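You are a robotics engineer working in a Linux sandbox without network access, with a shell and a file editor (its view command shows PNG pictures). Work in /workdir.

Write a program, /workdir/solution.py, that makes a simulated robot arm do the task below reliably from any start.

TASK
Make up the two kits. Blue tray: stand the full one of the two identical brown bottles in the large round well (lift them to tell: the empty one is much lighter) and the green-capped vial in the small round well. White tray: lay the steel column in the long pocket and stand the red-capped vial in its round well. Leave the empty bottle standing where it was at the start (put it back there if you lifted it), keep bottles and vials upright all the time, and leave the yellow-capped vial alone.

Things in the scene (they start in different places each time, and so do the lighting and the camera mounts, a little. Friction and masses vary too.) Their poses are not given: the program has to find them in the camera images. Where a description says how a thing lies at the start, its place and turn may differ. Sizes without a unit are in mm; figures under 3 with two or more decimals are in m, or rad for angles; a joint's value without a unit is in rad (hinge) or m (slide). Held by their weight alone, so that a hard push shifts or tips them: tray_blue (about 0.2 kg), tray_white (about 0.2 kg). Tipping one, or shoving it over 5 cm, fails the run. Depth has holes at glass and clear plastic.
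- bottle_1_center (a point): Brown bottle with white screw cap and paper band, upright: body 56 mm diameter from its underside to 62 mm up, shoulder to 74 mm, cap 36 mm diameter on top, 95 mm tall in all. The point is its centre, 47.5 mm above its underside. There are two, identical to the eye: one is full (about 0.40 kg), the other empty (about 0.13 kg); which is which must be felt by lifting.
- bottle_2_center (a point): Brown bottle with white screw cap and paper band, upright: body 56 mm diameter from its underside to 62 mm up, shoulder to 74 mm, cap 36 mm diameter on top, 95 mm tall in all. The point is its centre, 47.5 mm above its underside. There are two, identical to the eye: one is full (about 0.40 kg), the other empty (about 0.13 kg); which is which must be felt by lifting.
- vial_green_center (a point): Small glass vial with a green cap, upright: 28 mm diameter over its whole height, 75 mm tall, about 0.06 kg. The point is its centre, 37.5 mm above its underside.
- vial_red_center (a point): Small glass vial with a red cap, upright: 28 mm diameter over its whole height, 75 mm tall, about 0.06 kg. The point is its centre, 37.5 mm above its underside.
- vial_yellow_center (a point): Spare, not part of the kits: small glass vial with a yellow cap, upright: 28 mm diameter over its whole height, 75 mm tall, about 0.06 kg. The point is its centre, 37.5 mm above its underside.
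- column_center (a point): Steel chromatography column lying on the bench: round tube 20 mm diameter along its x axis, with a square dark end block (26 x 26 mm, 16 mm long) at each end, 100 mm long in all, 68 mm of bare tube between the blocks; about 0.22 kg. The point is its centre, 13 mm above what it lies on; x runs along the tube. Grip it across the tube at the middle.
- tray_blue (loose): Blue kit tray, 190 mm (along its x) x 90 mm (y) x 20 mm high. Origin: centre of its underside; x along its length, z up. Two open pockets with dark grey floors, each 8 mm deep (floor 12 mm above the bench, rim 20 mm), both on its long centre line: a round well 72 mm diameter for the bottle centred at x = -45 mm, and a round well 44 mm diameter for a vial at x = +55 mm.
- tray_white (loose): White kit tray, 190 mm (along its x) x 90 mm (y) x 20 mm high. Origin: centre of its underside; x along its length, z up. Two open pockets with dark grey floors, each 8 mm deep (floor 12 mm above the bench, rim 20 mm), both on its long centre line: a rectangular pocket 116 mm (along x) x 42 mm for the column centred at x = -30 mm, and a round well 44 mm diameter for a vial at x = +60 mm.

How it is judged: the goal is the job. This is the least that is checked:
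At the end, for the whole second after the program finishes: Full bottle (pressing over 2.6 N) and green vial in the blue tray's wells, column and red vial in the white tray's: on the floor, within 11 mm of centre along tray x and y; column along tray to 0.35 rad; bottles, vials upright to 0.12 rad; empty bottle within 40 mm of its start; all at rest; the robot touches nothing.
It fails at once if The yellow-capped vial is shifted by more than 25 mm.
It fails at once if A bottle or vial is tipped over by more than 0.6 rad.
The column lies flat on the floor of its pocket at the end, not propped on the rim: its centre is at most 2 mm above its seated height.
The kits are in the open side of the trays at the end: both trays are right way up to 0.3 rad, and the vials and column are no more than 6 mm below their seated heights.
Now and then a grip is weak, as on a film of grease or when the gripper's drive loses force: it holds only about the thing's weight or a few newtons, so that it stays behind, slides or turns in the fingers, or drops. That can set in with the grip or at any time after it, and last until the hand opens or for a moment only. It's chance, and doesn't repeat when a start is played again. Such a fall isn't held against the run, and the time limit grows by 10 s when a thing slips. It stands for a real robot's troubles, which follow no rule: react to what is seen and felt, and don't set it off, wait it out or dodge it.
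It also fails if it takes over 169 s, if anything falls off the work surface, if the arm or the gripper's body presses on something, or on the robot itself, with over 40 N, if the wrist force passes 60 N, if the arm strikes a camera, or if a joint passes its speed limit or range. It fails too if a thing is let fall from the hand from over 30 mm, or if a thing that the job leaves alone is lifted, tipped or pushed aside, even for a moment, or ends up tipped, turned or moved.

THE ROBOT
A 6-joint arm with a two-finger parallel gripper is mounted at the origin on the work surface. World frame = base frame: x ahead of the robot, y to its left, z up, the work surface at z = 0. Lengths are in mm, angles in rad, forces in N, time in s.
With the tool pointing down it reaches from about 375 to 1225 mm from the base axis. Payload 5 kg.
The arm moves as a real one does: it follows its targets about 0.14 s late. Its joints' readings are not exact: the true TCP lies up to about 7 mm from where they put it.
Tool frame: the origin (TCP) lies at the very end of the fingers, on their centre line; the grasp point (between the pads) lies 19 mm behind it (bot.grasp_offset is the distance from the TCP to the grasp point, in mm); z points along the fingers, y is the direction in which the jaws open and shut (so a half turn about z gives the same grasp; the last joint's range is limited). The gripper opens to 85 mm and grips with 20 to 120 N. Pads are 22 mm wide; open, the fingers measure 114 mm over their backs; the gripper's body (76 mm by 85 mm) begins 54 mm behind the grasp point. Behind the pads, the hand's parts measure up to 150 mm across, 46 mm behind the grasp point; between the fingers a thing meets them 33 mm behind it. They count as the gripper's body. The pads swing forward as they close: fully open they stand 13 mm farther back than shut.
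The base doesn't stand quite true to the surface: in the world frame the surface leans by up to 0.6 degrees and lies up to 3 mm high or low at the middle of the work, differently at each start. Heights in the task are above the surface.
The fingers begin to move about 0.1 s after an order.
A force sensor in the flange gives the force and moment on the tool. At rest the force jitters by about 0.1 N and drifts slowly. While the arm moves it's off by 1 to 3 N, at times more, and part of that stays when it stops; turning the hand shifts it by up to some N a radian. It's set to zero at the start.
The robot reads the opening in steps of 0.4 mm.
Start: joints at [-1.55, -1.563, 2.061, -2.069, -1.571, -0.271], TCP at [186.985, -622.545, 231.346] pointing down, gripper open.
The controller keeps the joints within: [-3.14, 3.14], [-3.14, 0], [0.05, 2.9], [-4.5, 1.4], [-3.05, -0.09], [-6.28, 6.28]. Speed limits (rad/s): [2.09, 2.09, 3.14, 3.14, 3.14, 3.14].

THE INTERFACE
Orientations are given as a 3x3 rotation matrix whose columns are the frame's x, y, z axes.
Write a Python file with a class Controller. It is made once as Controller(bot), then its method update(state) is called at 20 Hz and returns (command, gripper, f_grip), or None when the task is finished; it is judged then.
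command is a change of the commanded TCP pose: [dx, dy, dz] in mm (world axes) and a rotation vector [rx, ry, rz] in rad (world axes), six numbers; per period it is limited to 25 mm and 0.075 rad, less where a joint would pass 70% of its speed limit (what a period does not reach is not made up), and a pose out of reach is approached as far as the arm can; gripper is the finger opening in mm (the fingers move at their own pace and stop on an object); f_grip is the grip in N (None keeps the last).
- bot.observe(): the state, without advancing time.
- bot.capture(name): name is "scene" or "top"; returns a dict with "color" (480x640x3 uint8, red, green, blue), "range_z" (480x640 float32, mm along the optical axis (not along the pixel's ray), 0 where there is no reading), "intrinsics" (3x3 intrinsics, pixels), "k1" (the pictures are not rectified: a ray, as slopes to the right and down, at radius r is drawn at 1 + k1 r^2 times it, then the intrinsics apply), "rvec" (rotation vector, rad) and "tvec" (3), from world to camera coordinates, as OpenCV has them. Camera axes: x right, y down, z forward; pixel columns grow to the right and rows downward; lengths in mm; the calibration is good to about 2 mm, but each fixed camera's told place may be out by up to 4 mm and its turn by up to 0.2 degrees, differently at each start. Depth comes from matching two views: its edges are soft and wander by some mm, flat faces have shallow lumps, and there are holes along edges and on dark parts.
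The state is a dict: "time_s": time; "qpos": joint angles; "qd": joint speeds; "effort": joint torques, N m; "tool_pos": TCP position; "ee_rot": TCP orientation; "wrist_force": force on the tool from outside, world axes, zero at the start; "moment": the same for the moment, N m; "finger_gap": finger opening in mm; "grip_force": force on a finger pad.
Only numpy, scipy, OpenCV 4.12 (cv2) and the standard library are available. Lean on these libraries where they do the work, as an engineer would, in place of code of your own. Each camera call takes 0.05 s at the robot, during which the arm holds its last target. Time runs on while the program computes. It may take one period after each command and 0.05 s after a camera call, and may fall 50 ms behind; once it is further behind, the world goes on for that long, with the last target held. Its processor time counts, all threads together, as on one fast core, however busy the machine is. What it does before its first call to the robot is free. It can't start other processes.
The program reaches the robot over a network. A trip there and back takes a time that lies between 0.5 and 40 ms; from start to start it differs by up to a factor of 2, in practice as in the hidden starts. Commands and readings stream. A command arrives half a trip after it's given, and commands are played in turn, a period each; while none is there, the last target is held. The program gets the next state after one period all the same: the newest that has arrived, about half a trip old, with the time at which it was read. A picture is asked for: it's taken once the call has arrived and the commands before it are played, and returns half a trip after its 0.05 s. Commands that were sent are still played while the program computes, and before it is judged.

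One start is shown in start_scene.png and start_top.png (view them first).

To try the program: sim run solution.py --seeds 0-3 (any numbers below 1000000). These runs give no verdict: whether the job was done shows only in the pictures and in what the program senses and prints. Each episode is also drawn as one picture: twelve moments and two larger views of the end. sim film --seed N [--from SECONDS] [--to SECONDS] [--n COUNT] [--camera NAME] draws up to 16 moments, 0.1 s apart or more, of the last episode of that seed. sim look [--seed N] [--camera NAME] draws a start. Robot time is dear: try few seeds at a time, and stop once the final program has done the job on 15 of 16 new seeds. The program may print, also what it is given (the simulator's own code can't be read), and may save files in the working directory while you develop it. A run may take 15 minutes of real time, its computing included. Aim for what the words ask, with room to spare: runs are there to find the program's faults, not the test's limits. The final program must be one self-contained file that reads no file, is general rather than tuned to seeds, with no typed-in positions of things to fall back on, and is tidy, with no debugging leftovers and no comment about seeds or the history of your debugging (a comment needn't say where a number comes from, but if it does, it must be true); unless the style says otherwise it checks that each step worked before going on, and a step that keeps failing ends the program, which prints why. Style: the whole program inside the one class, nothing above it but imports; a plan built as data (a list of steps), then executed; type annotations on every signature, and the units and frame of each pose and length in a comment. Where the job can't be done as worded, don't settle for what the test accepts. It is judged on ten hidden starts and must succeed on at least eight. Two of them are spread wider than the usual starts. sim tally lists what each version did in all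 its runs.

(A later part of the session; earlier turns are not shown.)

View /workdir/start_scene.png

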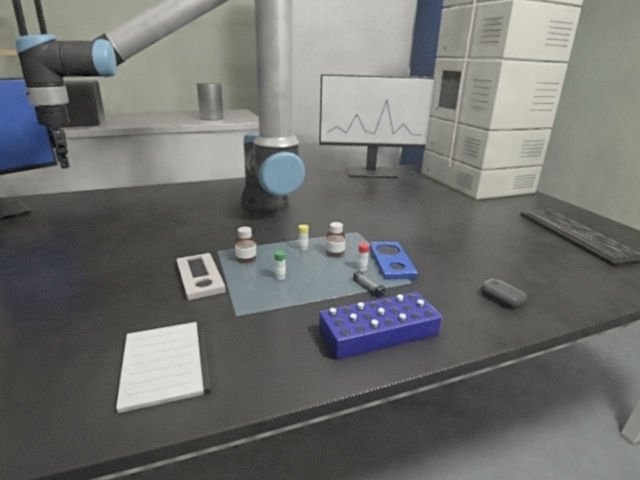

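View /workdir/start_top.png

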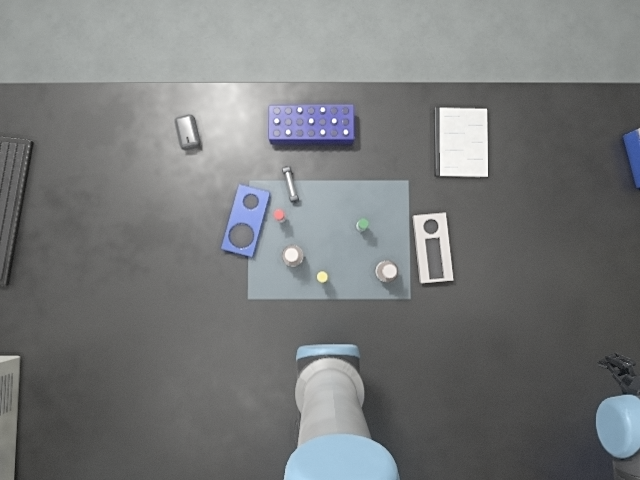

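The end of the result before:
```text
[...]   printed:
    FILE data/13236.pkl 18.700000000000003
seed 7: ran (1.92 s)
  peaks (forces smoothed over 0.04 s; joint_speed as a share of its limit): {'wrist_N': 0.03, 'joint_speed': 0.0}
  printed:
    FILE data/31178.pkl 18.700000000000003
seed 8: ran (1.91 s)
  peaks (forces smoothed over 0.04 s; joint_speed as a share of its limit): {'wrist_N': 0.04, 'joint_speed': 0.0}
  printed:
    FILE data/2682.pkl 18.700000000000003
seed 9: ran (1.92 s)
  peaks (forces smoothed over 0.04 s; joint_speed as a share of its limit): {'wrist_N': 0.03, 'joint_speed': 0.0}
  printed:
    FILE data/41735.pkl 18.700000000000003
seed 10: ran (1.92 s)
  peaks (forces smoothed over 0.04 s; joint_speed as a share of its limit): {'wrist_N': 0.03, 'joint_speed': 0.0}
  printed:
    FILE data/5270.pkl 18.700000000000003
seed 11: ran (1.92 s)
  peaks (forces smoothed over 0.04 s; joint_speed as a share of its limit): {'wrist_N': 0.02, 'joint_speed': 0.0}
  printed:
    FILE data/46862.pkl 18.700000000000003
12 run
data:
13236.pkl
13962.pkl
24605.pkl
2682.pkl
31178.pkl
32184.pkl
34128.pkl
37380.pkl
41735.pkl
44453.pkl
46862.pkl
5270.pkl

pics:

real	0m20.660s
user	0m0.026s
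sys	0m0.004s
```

```bash
cd /workdir; i=0; for n in 24605 44453 13962 37380 34128 32184 13236 31178 2682 41735 5270 46862; do mv data/$n.pkl data/s$i.pkl; i=$((i+1)); done
cat > v.py <<'E'
import pickle,cv2,numpy as np
np.set_printoptions(precision=3,suppress=True)
T=[];S=[]
for i in range(12):
    d=pickle.load(open(f'data/s{i}.pkl','rb'))
    if i==0: print(d['st'])
    for n in('top','scene'):
        c=d[n][0];R=cv2.Rodrigues(np.array(c['rvec'],float))[0]
        if i<4:print(i,n,-R.T@c['tvec'],R[2],np.array(c['intrinsics']).ravel(),c['k1'])
    T.append(cv2.resize(d['top'][0]['color'][90:350,160:500],None,fx=1.5,fy=1.5));S.append(cv2.resize(d['scene'][0]['color'][140:400,130:470],None,fx=1.5,fy=1.5))
for n,L in(('t',T),('s',S)):
    cv2.imwrite(n+'.png',np.vstack([np.hstack(L[k:k+3]) for k in range(0,12,3)])[...,::-1])
E
python3 v.py
```

View /workdir/t.png

View /workdir/s.png

```text
{'time_s': 0.0, 'qpos': array([-1.55 , -1.563,  2.061, -2.069, -1.571, -0.271]), 'qd': array([ 0.001, -0.   , -0.002, -0.001, -0.002,  0.   ]), 'effort': array([ -0.172, -41.929, -41.423,  -4.122,   0.005,   0.002]), 'tool_pos': array([ 186.977, -622.533,  231.335]), 'ee_rot': array([[ 0.288, -0.958, -0.   ],
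       [-0.958, -0.288, -0.   ],
       [ 0.   ,  0.   , -1.   ]]), 'wrist_force': array([0., 0., 0.]), 'moment': array([-0.   , -0.001,  0.   ]), 'grip_force': 0.0, 'finger_gap': 85.54}
0 top [ 432.518   17.871 1235.882] [ 0.072  0.003 -0.997] [445.92    0.    319.67    0.    445.92  239.091   0.      0.      1.   ] -0.008066649473754437
0 scene [1441.453 -321.515  535.502] [-0.842  0.322 -0.432] [391.178   0.    318.621   0.    391.178 240.544   0.      0.      1.   ] -0.043489528720599385
1 top [ 427.678   35.257 1256.504] [ 0.073 -0.001 -0.997] [445.92    0.    319.67    0.    445.92  239.091   0.      0.      1.   ] -0.008066649473754437
1 scene [1447.377 -340.256  490.823] [-0.849  0.347 -0.399] [391.178   0.    318.621   0.    391.178 240.544   0.      0.      1.   ] -0.043489528720599385
2 top [ 424.733   43.747 1258.339] [ 0.078 -0.017 -0.997] [445.92    0.    319.67    0.    445.92  239.091   0.      0.      1.   ] -0.008066649473754437
2 scene [1460.386 -317.604  521.358] [-0.851  0.306 -0.428] [391.178   0.    318.621   0.    391.178 240.544   0.      0.      1.   ] -0.043489528720599385
3 top [ 427.717   31.934 1257.2  ] [ 0.058  0.014 -0.998] [445.92    0.    319.67    0.    445.92  239.091   0.      0.      1.   ] -0.008066649473754437
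3 scene [1454.656 -331.39   529.839] [-0.841  0.317 -0.437] [391.178   0.    318.621   0.    391.178 240.544   0.      0.      1.   ] -0.043489528720599385
```

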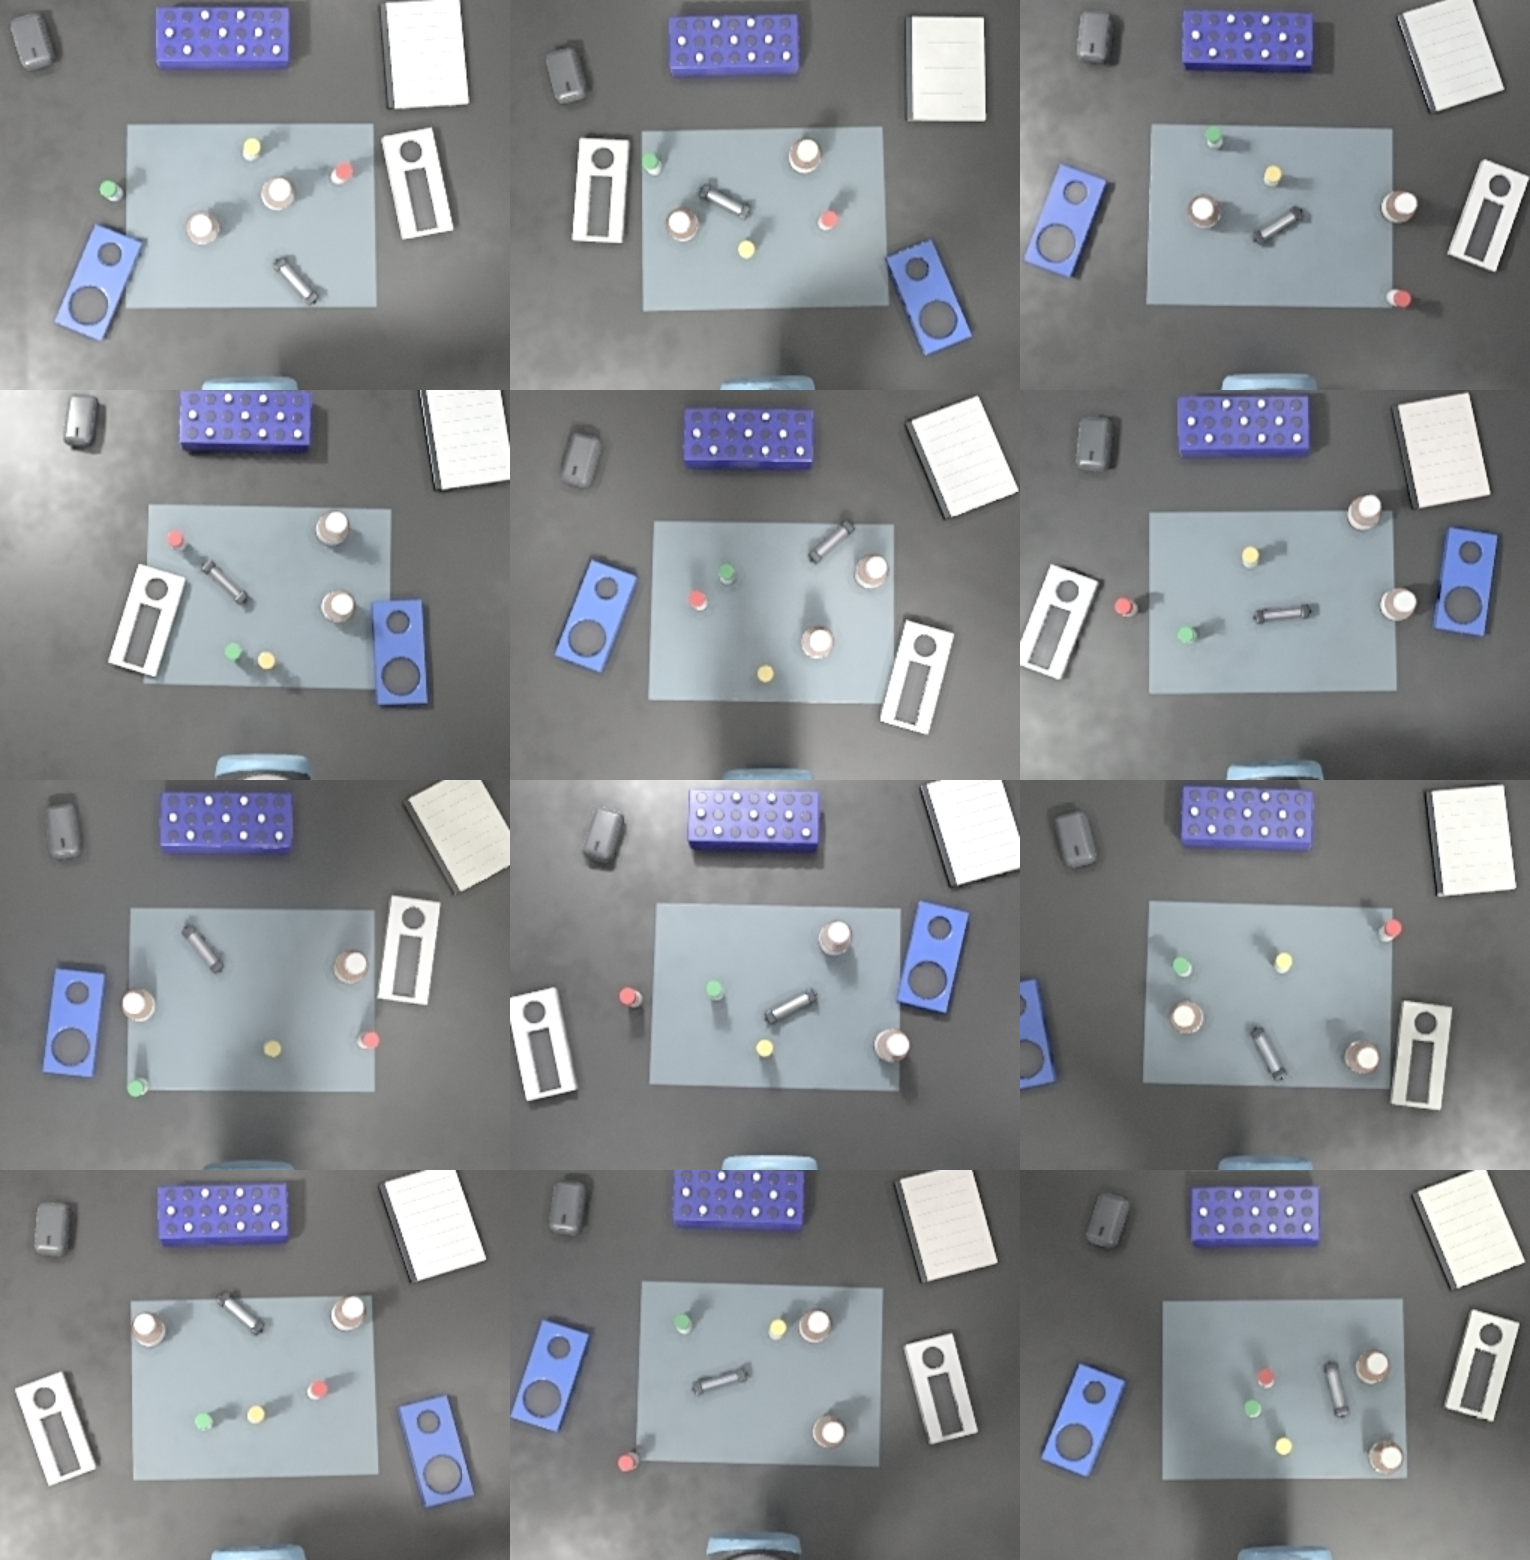

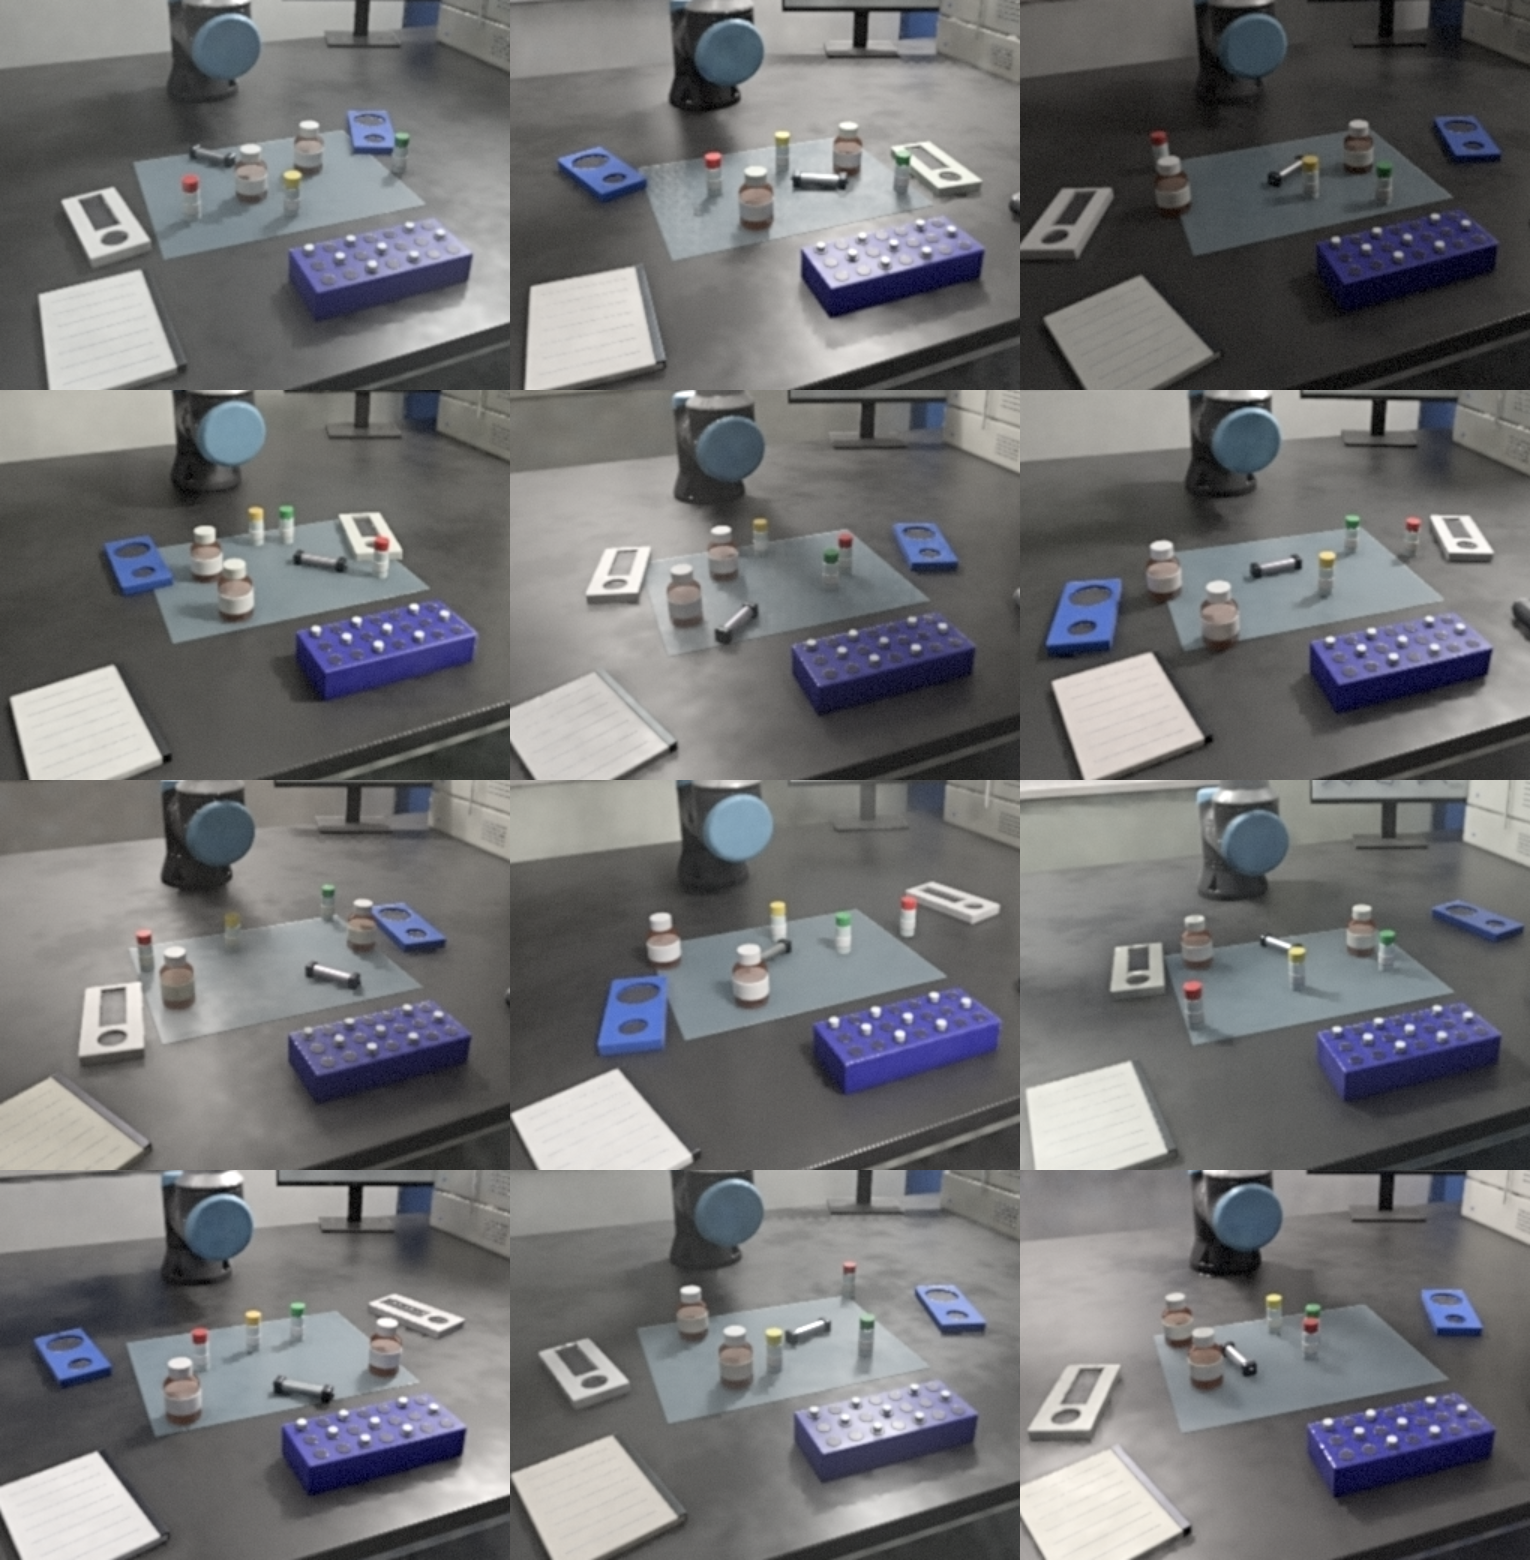

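```bash
cd /workdir; cat > v2.py <<'E'
import pickle,cv2,numpy as np
np.set_printoptions(precision=4,suppress=True)
def cloud(cs):
    c=cs[0];K=np.array(c['intrinsics']);R=cv2.Rodrigues(np.array(c['rvec'],float))[0]
    Z=np.stack([x['range_z'] for x in cs]);n=(Z>0).sum(0);z=Z.sum(0)/np.maximum(n,1);z[n==0]=np.nan
    uv=np.stack(np.meshgrid(np.arange(640.),np.arange(480.)),-1).reshape(-1,1,2)
    r=cv2.undistortPoints(uv,K,np.array([c['k1'],0,0,0])).reshape(480,640,2)
    return (np.dstack([r*z[...,None],z])-c['tvec'])@R
def plane(P):
    m=(P[...,0]>300)&(P[...,0]<950)&(abs(P[...,1])<550)&(abs(P[...,2])<20)
    Q=P[m];A=np.c_[Q[:,0]-600,Q[:,1],np.ones(len(Q))];w=np.ones(len(Q),bool)
    for t in(8,5,4):
        p=np.linalg.lstsq(A[w],Q[w,2],rcond=None)[0];e=Q[:,2]-A@p;w=abs(e)<t
    return p,e[w].std()
if __name__=='__main__':
  rows=[]
  for i in range(12):
    d=pickle.load(open(f'data/s{i}.pkl','rb'));row=[]
    for n,sl in(('top',np.s_[150:330,170:490]),('scene',np.s_[170:350,140:460])):
        P=cloud(d[n]);p,s=plane(P);print(i,n,p,s, np.nanmedian(np.stack([x['range_z'] for x in d[n]]).std(0)[sl]))
        h=P[...,2]-(p[0]*(P[...,0]-600)+p[1]*P[...,1]+p[2])
        im=cv2.applyColorMap(np.clip((np.nan_to_num(h)+10)*2.3,0,255).astype('u1'),cv2.COLORMAP_TURBO);im[np.isnan(h)]=0
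        if n=='top':row.append(np.mean([x['color'] for x in d[n]],0).astype('u1')[sl][...,::-1])
        row.append(im[sl])
    if i in(0,3,6,10):rows.append(np.hstack(row))
  cv2.imwrite('d.png',cv2.resize(np.vstack(rows),None,fx=2,fy=2,interpolation=0))
E
python3 v2.py
```

View /workdir/d.png

```text
0 top [-0.0005  0.0067  4.6098] 1.574540049250646 2.2414446
0 scene [-0.0032  0.0084  7.8841] 1.3889233796922178 2.547252
1 top [-0.0102  0.0029 -6.0458] 1.5877133627890683 2.3363853
1 scene [-0.0083  0.0018 -1.719 ] 1.3513619857100223 2.6342227
2 top [ 0.0034  0.0069 -6.7881] 1.6076148595859432 2.3445044
2 scene [ 0.0022  0.0109 -0.7886] 1.3981061206497016 2.7849922
3 top [ 0.0096  0.0004 -0.0002] 1.5873614300253023 2.3143163
3 scene [ 0.0099  0.0022 -1.7493] 1.4004038920845843 2.5523624
4 top [-0.0081 -0.0027  4.3488] 1.6296840507845267 2.3231926
4 scene [-0.0081 -0.      6.481 ] 1.4202500704343008 2.737863
5 top [-0.0002  0.0091  3.7335] 1.5956071638968765 2.262238
5 scene [-0.0025  0.0077  2.2429] 1.4299364452852514 2.662556
6 top [-0.007  -0.0017  1.7364] 1.5862621619715906 2.2705307
6 scene [-0.0067  0.0018  2.1566] 1.403714235384424 2.5985622
7 top [0.0058 0.0072 1.1263] 1.5789707721114326 2.2611184
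7 scene [0.0015 0.0091 4.281 ] 1.364260028836626 2.5563865
8 top [-0.0042 -0.0007 -3.5401] 1.6473962993415805 2.2976837
8 scene [-0.0025 -0.0036 -3.3218] 1.475139174076449 2.8555348
9 top [-0.0067 -0.004  -2.2051] 1.6166281563582063 2.3239894
9 scene [-0.0064 -0.0001 -1.5641] 1.3814538812208235 2.7314215
10 top [-0.0081  0.0058  6.6862] 1.6168118783809622 2.3072376
10 scene [-0.0051  0.0051  0.9573] 1.3793316934042226 2.4822583
11 top [ 0.0005 -0.0043 -3.8852] 1.6197583043298376 2.335283
11 scene [ 0.0014 -0.003  -2.2517] 1.3929994141324524 2.6238403
```

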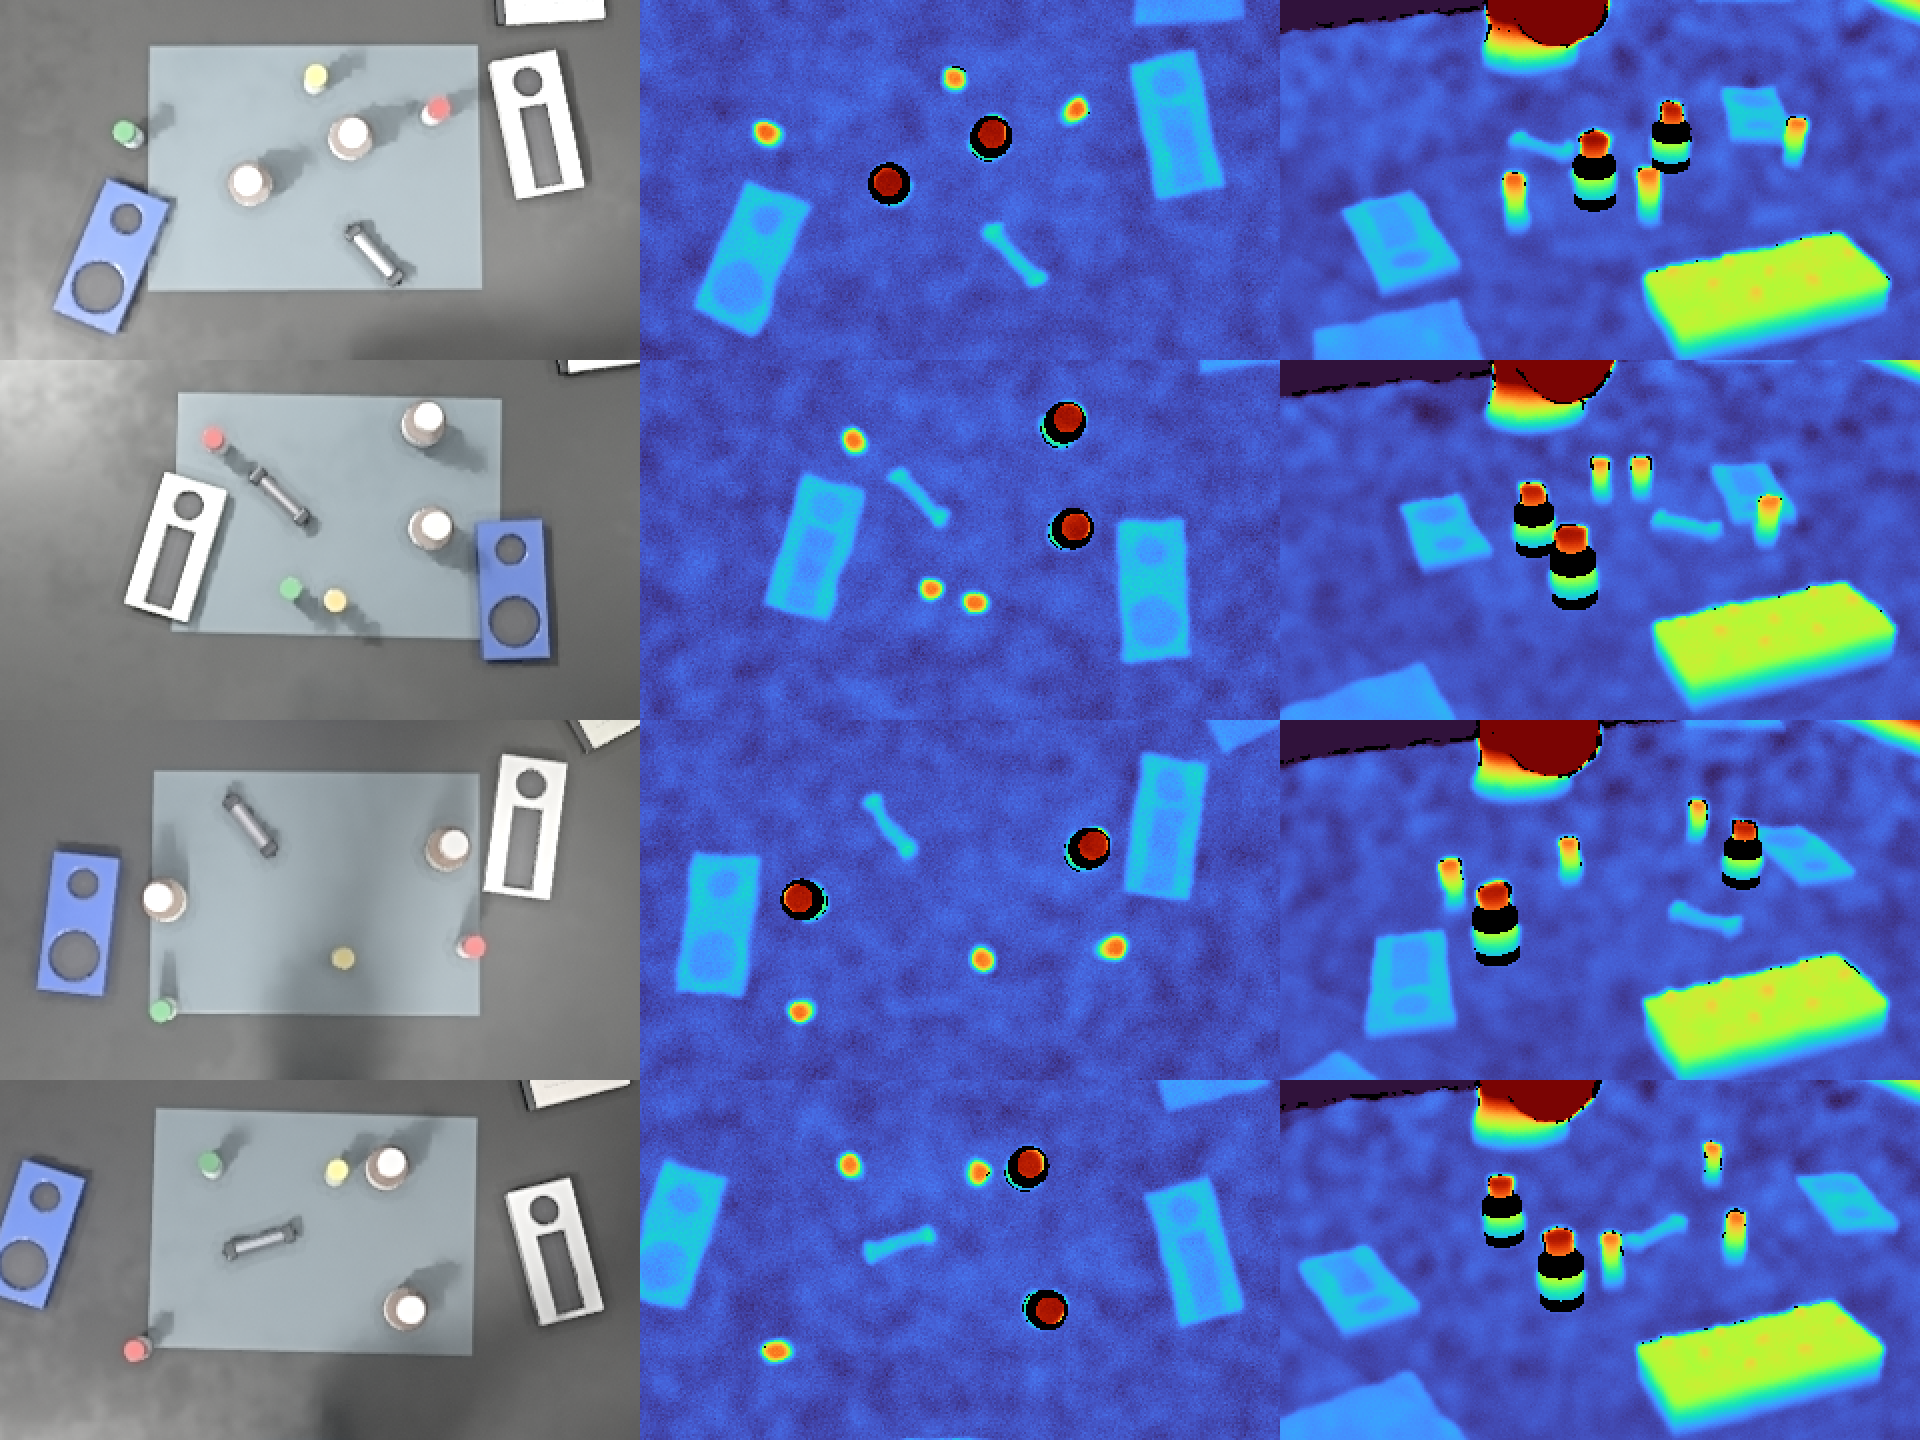

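```bash
cd /workdir; cat > probe.py <<'E'
import numpy as np, pickle
from scipy.spatial.transform import Rotation as Ro
class Controller:
    def __init__(s,bot):
        s.bot=bot; s.st=bot.observe(); s.p=np.array(s.st['tool_pos']); s.R=np.array(s.st['ee_rot']); s.g=85; s.log=[]; s.pics={}; s.gen=s.run()
    def update(s,st):
        s.st=st; s.log.append(dict(st,cmd=s.p.copy()))
        c=next(s.gen,None)
        if c is None: pickle.dump((s.log,s.pics),open('data/probe.pkl','wb')); return None
        return c,s.g,40
    def move(s,p,yaw,T):
        R=np.array([[np.cos(yaw),np.sin(yaw),0],[np.sin(yaw),-np.cos(yaw),0],[0,0,-1]])
        d=np.r_[np.array(p)-s.p,Ro.from_matrix(R@s.R.T).as_rotvec()];n=int(T*20);u=np.diff((1-np.cos(np.linspace(0,np.pi,n+1)))/2)
        for k in u: s.p=s.p+d[:3]*k; yield d*k
        s.R=R
    def wait(s,T):
        for _ in range(int(T*20)): yield np.zeros(6)
    def snap(s,n): s.pics[n]=(s.st,[s.bot.capture('top')],[s.bot.capture('scene') for _ in range(2)])
    def run(s):
        yield from s.move([520,-230,200],-1.3,2.0); yield from s.wait(1); s.snap('a')
        yield from s.move([520,-230,40],-0.1,1.5); yield from s.wait(1); s.snap('b')
        s.g=50; yield from s.wait(1); s.snap('c')
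        s.g=0; yield from s.move([520,-230,16],-0.1,.6); yield from s.wait(1)
        f0=s.st['wrist_force'][2]
        while s.st['wrist_force'][2]-f0<4 and s.p[2]>-12: s.p[2]-=.4; yield np.array([0,0,-.4,0,0,0])
        yield from s.wait(.3);yield from s.move(s.p+[0,0,4],-0.1,.2);yield from s.wait(.3); s.snap('d')
        yield from s.move(s.p+[0,0,30],-0.1,.7); yield from s.wait(1)
E
sim run probe.py --seeds 0
cat > v3.py <<'E'
import pickle,cv2,numpy as np
np.set_printoptions(precision=2,suppress=True,linewidth=200)
log,pics=pickle.load(open('data/probe.pkl','rb'))
for i,l in enumerate(log):
    if i%4==0 or l['wrist_force'][2]>2: print('%.2f'%l['time_s'],l['cmd'],l['tool_pos'],l['wrist_force'],l['moment']*1000,l['finger_gap'],round(l['grip_force'],1))
cv2.imwrite('p.png',np.vstack([np.hstack([cv2.resize(v[1][0]['color'][180:420,290:530],None,fx=2,fy=2) for v in pics.values()]),np.hstack([cv2.resize(v[2][0]['color'][130:290,110:270],None,fx=3,fy=3,interpolation=2) for v in pics.values()])])[...,::-1])
Z=[]
for i in (0,7):
    d=pickle.load(open(f'data/s{i}.pkl','rb'));Z.append(cv2.resize(np.mean([x['color'] for x in d['top']],0).astype('u1')[160:320,155:475],None,fx=5,fy=5,interpolation=2))
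cv2.imwrite('z.png',np.vstack(Z)[...,::-1])
E
python3 v3.py; ls pics
```

View /workdir/p.png

View /workdir/z.png

```text
seed 0: ran (14.11 s)
  peaks (forces smoothed over 0.04 s; joint_speed as a share of its limit): {'wrist_N': 56.83, 'joint_speed': 0.39}
seed 0 drawn, picture: /workdir/pics/film_13_0.png
1 run
0.00 [ 186.98 -622.53  231.34] [ 186.98 -622.53  231.34] [0. 0. 0.] [-0.05 -0.65  0.4 ] 85.54 0.0
0.20 [ 195.13 -612.93  230.57] [ 188.73 -620.54  231.2 ] [-1.9  -0.31 -0.24] [-88.82 115.52   0.58] 85.176 0.0
0.40 [ 218.78 -585.05  228.34] [ 202.16 -604.77  229.87] [-1.69 -1.04  0.81] [-117.58   83.96  -17.03] 85.176 0.0
0.60 [ 255.62 -541.63  224.88] [ 230.26 -572.06  227.36] [-1.74 -1.21 -0.12] [-93.2   75.48  -3.22] 85.176 0.0
0.80 [ 302.03 -486.92  220.51] [ 270.5  -525.07  223.65] [-1.47 -0.17 -0.82] [-52.98  58.51  -2.06] 85.176 0.0
1.00 [ 353.49 -426.27  215.67] [ 318.86 -468.44  219.11] [-0.45 -0.03 -1.29] [-33.21  48.72  -5.74] 85.176 0.0
1.20 [ 404.94 -365.62  210.83] [ 370.53 -407.78  214.3 ] [ 1.11  1.19 -0.85] [  8.47 -10.7   -4.03] 85.176 0.0
1.40 [ 451.36 -310.9   206.46] [ 420.38 -348.77  209.49] [-0.09  2.33 -0.98] [ 53.48 -25.04   5.  ] 85.176 0.0
1.60 [ 488.2  -267.48  202.99] [ 463.66 -297.36  205.33] [ 0.23  1.87 -0.25] [ 81.01 -46.85   1.32] 85.176 0.0
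1.80 [ 511.85 -239.61  200.77] [ 496.22 -258.54  202.3 ] [-0.31  0.62 -0.58] [ 71.39 -65.55   0.46] 85.176 0.0
2.00 [ 520. -230.  200.] [ 514.88 -236.11  200.48] [ 0.29  0.59 -0.49] [112.45 -69.89  -1.01] 85.176 0.0
2.20 [ 520. -230.  200.] [ 519.64 -230.4   200.02] [-0.73  0.26 -0.82] [37.77 -0.28 -6.55] 85.176 0.0
2.40 [ 520. -230.  200.] [ 519.99 -230.03  200.02] [-0.82  0.43 -0.8 ] [ 2.93 23.18  3.03] 85.176 0.0
2.60 [ 520. -230.  200.] [ 520.01 -230.01  200.02] [-0.84  0.29 -0.67] [ 4.9  22.89  3.19] 85.176 0.0
2.80 [ 520. -230.  200.] [ 520.02 -230.02  200.02] [-0.58  0.12 -0.83] [ 7.33 25.27  3.19] 85.176 0.0
3.00 [ 520. -230.  200.] [ 520.01 -230.    200.01] [-0.69 -0.21 -0.88] [ 5.99 26.7  -2.72] 85.176 0.0
3.35 [ 520.   -230.    193.08] [ 520.08 -230.08  198.6 ] [-0.83 -0.58  0.49] [ 5.32 18.4  -0.5 ] 85.176 0.0
3.55 [ 520.   -230.    173.53] [ 520.16 -230.14  187.38] [-0.52 -0.33 -0.3 ] [ 9.88 27.69  1.4 ] 85.176 0.0
3.75 [ 520.   -230.    144.72] [ 520.16 -230.15  164.72] [-1.82  0.46 -0.31] [23.7  53.37  6.24] 85.176 0.0
3.95 [ 520.   -230.    111.64] [ 520.2  -230.19  134.37] [-3.12  0.54 -0.28] [ -2.81 109.18   7.5 ] 85.176 0.0
4.15 [ 520. -230.   80.] [ 520.16 -230.16  101.5 ] [-4.12 -0.98 -0.31] [ 16.54 142.89  29.59] 85.176 0.0
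4.35 [ 520.   -230.     55.28] [ 520.06 -230.06   71.85] [-5.34 -2.55 -1.53] [-70.01 187.52  42.89] 85.176 0.0
4.55 [ 520.   -230.     41.75] [ 519.95 -229.98   50.54] [-5.23 -0.98 -0.91] [-69.56 206.68  55.38] 85.176 0.0
4.75 [ 520. -230.   40.] [ 519.89 -229.93   41.14] [-6.36 -3.01  0.23] [-91.9  212.04  47.12] 85.176 0.0
4.95 [ 520. -230.   40.] [ 520.   -230.01   40.07] [-6.23 -2.22 -0.22] [-79.78 215.37  43.06] 85.176 0.0
5.15 [ 520. -230.   40.] [ 519.99 -230.01   40.01] [-6.63 -2.37 -0.21] [-78.45 210.49  49.57] 85.176 0.0
5.35 [ 520. -230.   40.] [ 520.02 -230.02   40.01] [-6.33 -2.14  0.31] [-90.1  217.01  59.72] 85.176 0.0
5.55 [ 520. -230.   40.] [ 520.01 -230.01   40.  ] [-6.41 -2.64  0.2 ] [-85.22 213.25  43.05] 85.176 0.0
5.91 [ 520. -230.   40.] [ 519.99 -230.02   40.01] [-6.54 -2.27 -0.23] [-81.9  220.31  42.88] 85.176 0.0
6.11 [ 520. -230.   40.] [ 520.   -230.02   40.01] [-6.52 -2.63  0.06] [-84.94 218.26  62.45] 58.604000000000006 0.0
6.31 [ 520. -230.   40.] [ 520.   -230.01   40.  ] [-6.62 -2.46 -0.34] [-82.36 221.38  45.65] 49.868 0.0
6.51 [ 520. -230.   40.] [ 519.99 -230.02   40.01] [-6.61 -2.59 -0.12] [-81.29 207.64  47.29] 49.868 0.0
6.71 [ 520. -230.   40.] [ 520.   -230.01   40.01] [-6.78 -2.43 -0.39] [-78.76 218.4   60.96] 49.868 0.0
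7.06 [ 520.   -230.     38.39] [ 520.03 -230.02   39.93] [-6.46 -2.4   0.04] [-77.19 210.43  51.82] 49.868 0.0
7.26 [ 520. -230.   28.] [ 520.1  -230.08   35.3 ] [-6.17 -1.98 -0.23] [-90.23 195.42  50.14] 21.840000000000003 0.0
7.46 [ 520.   -230.     17.61] [ 520.02 -230.02   24.31] [-6.17 -2.16 -0.16] [-92.79 193.18  35.95] 0.0 0.0
7.66 [ 520. -230.   16.] [ 519.93 -229.96   17.01] [-5.8  -1.92 -0.37] [-75.85 184.93  44.12] 0.0 0.0
7.86 [ 520. -230.   16.] [ 520.   -230.02   16.06] [-5.69 -1.96 -0.11] [-57.1  185.66  45.69] 0.0 0.0
8.06 [ 520. -230.   16.] [ 520.01 -230.02   16.02] [-5.48 -1.87 -0.26] [-61.56 180.43  41.47] 0.0 0.0
8.26 [ 520. -230.   16.] [ 520.02 -230.02   16.01] [-5.22 -1.78  0.05] [-62.67 192.66  49.49] 0.0 0.0
8.46 [ 520. -230.   16.] [ 520.02 -230.01   16.01] [-5.44 -1.69 -0.05] [-57.32 184.85  40.5 ] 0.0 0.0
8.66 [ 520.  -230.    15.2] [ 520.02 -230.03   15.93] [-5.75 -2.05 -0.26] [-59.19 179.09  48.66] 0.0 0.0
8.86 [ 520.  -230.    13.6] [ 520.02 -230.02   14.7 ] [-5.87 -1.99 -0.25] [-57.25 189.99  47.55] 0.0 0.0
9.06 [ 520. -230.   12.] [ 520.01 -230.02   13.12] [-6.73 -2.5   0.1 ] [-83.24 212.76  50.21] 0.0 0.0
9.26 [ 520.  -230.    10.4] [ 520.01 -230.01   11.51] [-6.57 -2.6   0.6 ] [-80.75 224.68  42.88] 0.0 0.0
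9.46 [ 520.  -230.     8.8] [ 520.01 -230.      9.91] [-6.35 -2.54  0.37] [-73.28 212.06  48.73] 0.0 0.0
9.66 [ 520.  -230.     7.2] [ 520.01 -230.02    8.31] [-6.25 -3.22  0.32] [-95.1  208.37  54.27] 0.0 0.0
9.86 [ 520.  -230.     5.6] [ 520.   -230.01    6.71] [-6.62 -2.91  0.32] [-97.27 196.11  50.88] 0.0 0.0
10.06 [ 520. -230.    4.] [ 520.02 -230.03    5.13] [-6.07 -2.34  0.65] [-100.11  207.89   48.11] 0.0 0.0
10.16 [ 520.  -230.     3.2] [ 520.   -230.02    4.31] [-7.25 -1.24  6.93] [118.19 463.41  44.25] 0.0 3.7
10.21 [ 520.  -230.     3.2] [ 520.07 -230.1     4.15] [-20.47   6.93  35.63] [2693.85 4321.47   73.82] 0.0 17.7
10.26 [ 520.  -230.     3.2] [ 520.09 -230.16    4.1 ] [-25.58   9.98  46.11] [3625.96 5766.37   62.3 ] 0.0 22.8
10.31 [ 520.  -230.     3.2] [ 520.1  -230.17    4.08] [-27.06  10.6   49.27] [3921.26 6279.03   67.72] 0.0 24.5
10.36 [ 520.  -230.     3.2] [ 520.12 -230.17    4.07] [-27.64  10.97  50.75] [4018.81 6461.61   73.59] 0.0 25.0
10.41 [ 520.  -230.     3.2] [ 520.11 -230.16    4.08] [-28.16  11.29  51.02] [4056.72 6544.36   63.57] 0.0 25.2
10.46 [ 520.  -230.     3.2] [ 520.11 -230.17    4.07] [-28.07  11.22  51.33] [4070.44 6567.6    58.28] 0.0 25.3
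10.51 [ 520.   -230.      3.79] [ 520.12 -230.16    4.07] [-27.86  11.39  50.76] [4044.19 6521.55   67.07] 0.0 25.0
10.56 [ 520.  -230.     5.2] [ 520.08 -230.15    4.14] [-23.18   8.36  38.9 ] [3145.91 5107.89   60.79] 0.0 19.1
10.61 [ 520.   -230.      6.61] [ 520.01 -230.02    4.36] [-7.62 -1.59  2.32] [281.41 638.86  45.91] 0.0 1.1
10.66 [ 520.  -230.     7.2] [ 519.99 -229.97    4.9 ] [-5.36 -3.33  0.34] [-95.32 194.    46.84] 0.0 0.0
10.86 [ 520.  -230.     7.2] [ 520.05 -230.04    7.04] [-6.27 -2.46  0.45] [-73.99 202.14  50.11] 0.0 0.0
11.21 [ 520.   -230.      8.69] [ 520.   -230.      7.29] [-6.33 -2.17 -0.36] [-82.78 200.28  50.28] 0.0 0.0
11.41 [ 520.   -230.     18.86] [ 519.93 -229.97   11.66] [-6.1  -2.95 -1.58] [-87.98 216.11  41.62] 0.0 0.0
11.61 [ 520.   -230.     31.55] [ 520.01 -230.02   23.1 ] [-6.91 -2.55 -0.36] [-70.75 222.01  52.27] 0.0 0.0
11.81 [ 520.  -230.    37.2] [ 520.08 -230.06   33.81] [-6.15 -2.53 -0.46] [-90.39 193.48  50.65] 0.0 0.0
12.01 [ 520.  -230.    37.2] [ 520.06 -230.06   37.01] [-5.58 -2.8  -1.34] [-94.44 194.34  40.55] 0.0 0.0
12.21 [ 520.  -230.    37.2] [ 520.02 -230.02   37.22] [-6.   -2.46 -0.78] [-92.7  189.18  33.06] 0.0 0.0
12.41 [ 520.  -230.    37.2] [ 520.01 -230.01   37.22] [-5.92 -2.37 -1.17] [-93.73 191.43  50.41] 0.0 0.0
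12.61 [ 520.  -230.    37.2] [ 520.02 -230.02   37.21] [-5.67 -2.56 -1.  ] [-99.89 188.65  35.16] 0.0 0.0
12.81 [ 520.  -230.    37.2] [ 520.   -230.01   37.21] [-5.35 -1.91 -1.  ] [-92.4  184.71  37.98] 0.0 0.0
film_13_0.png
```

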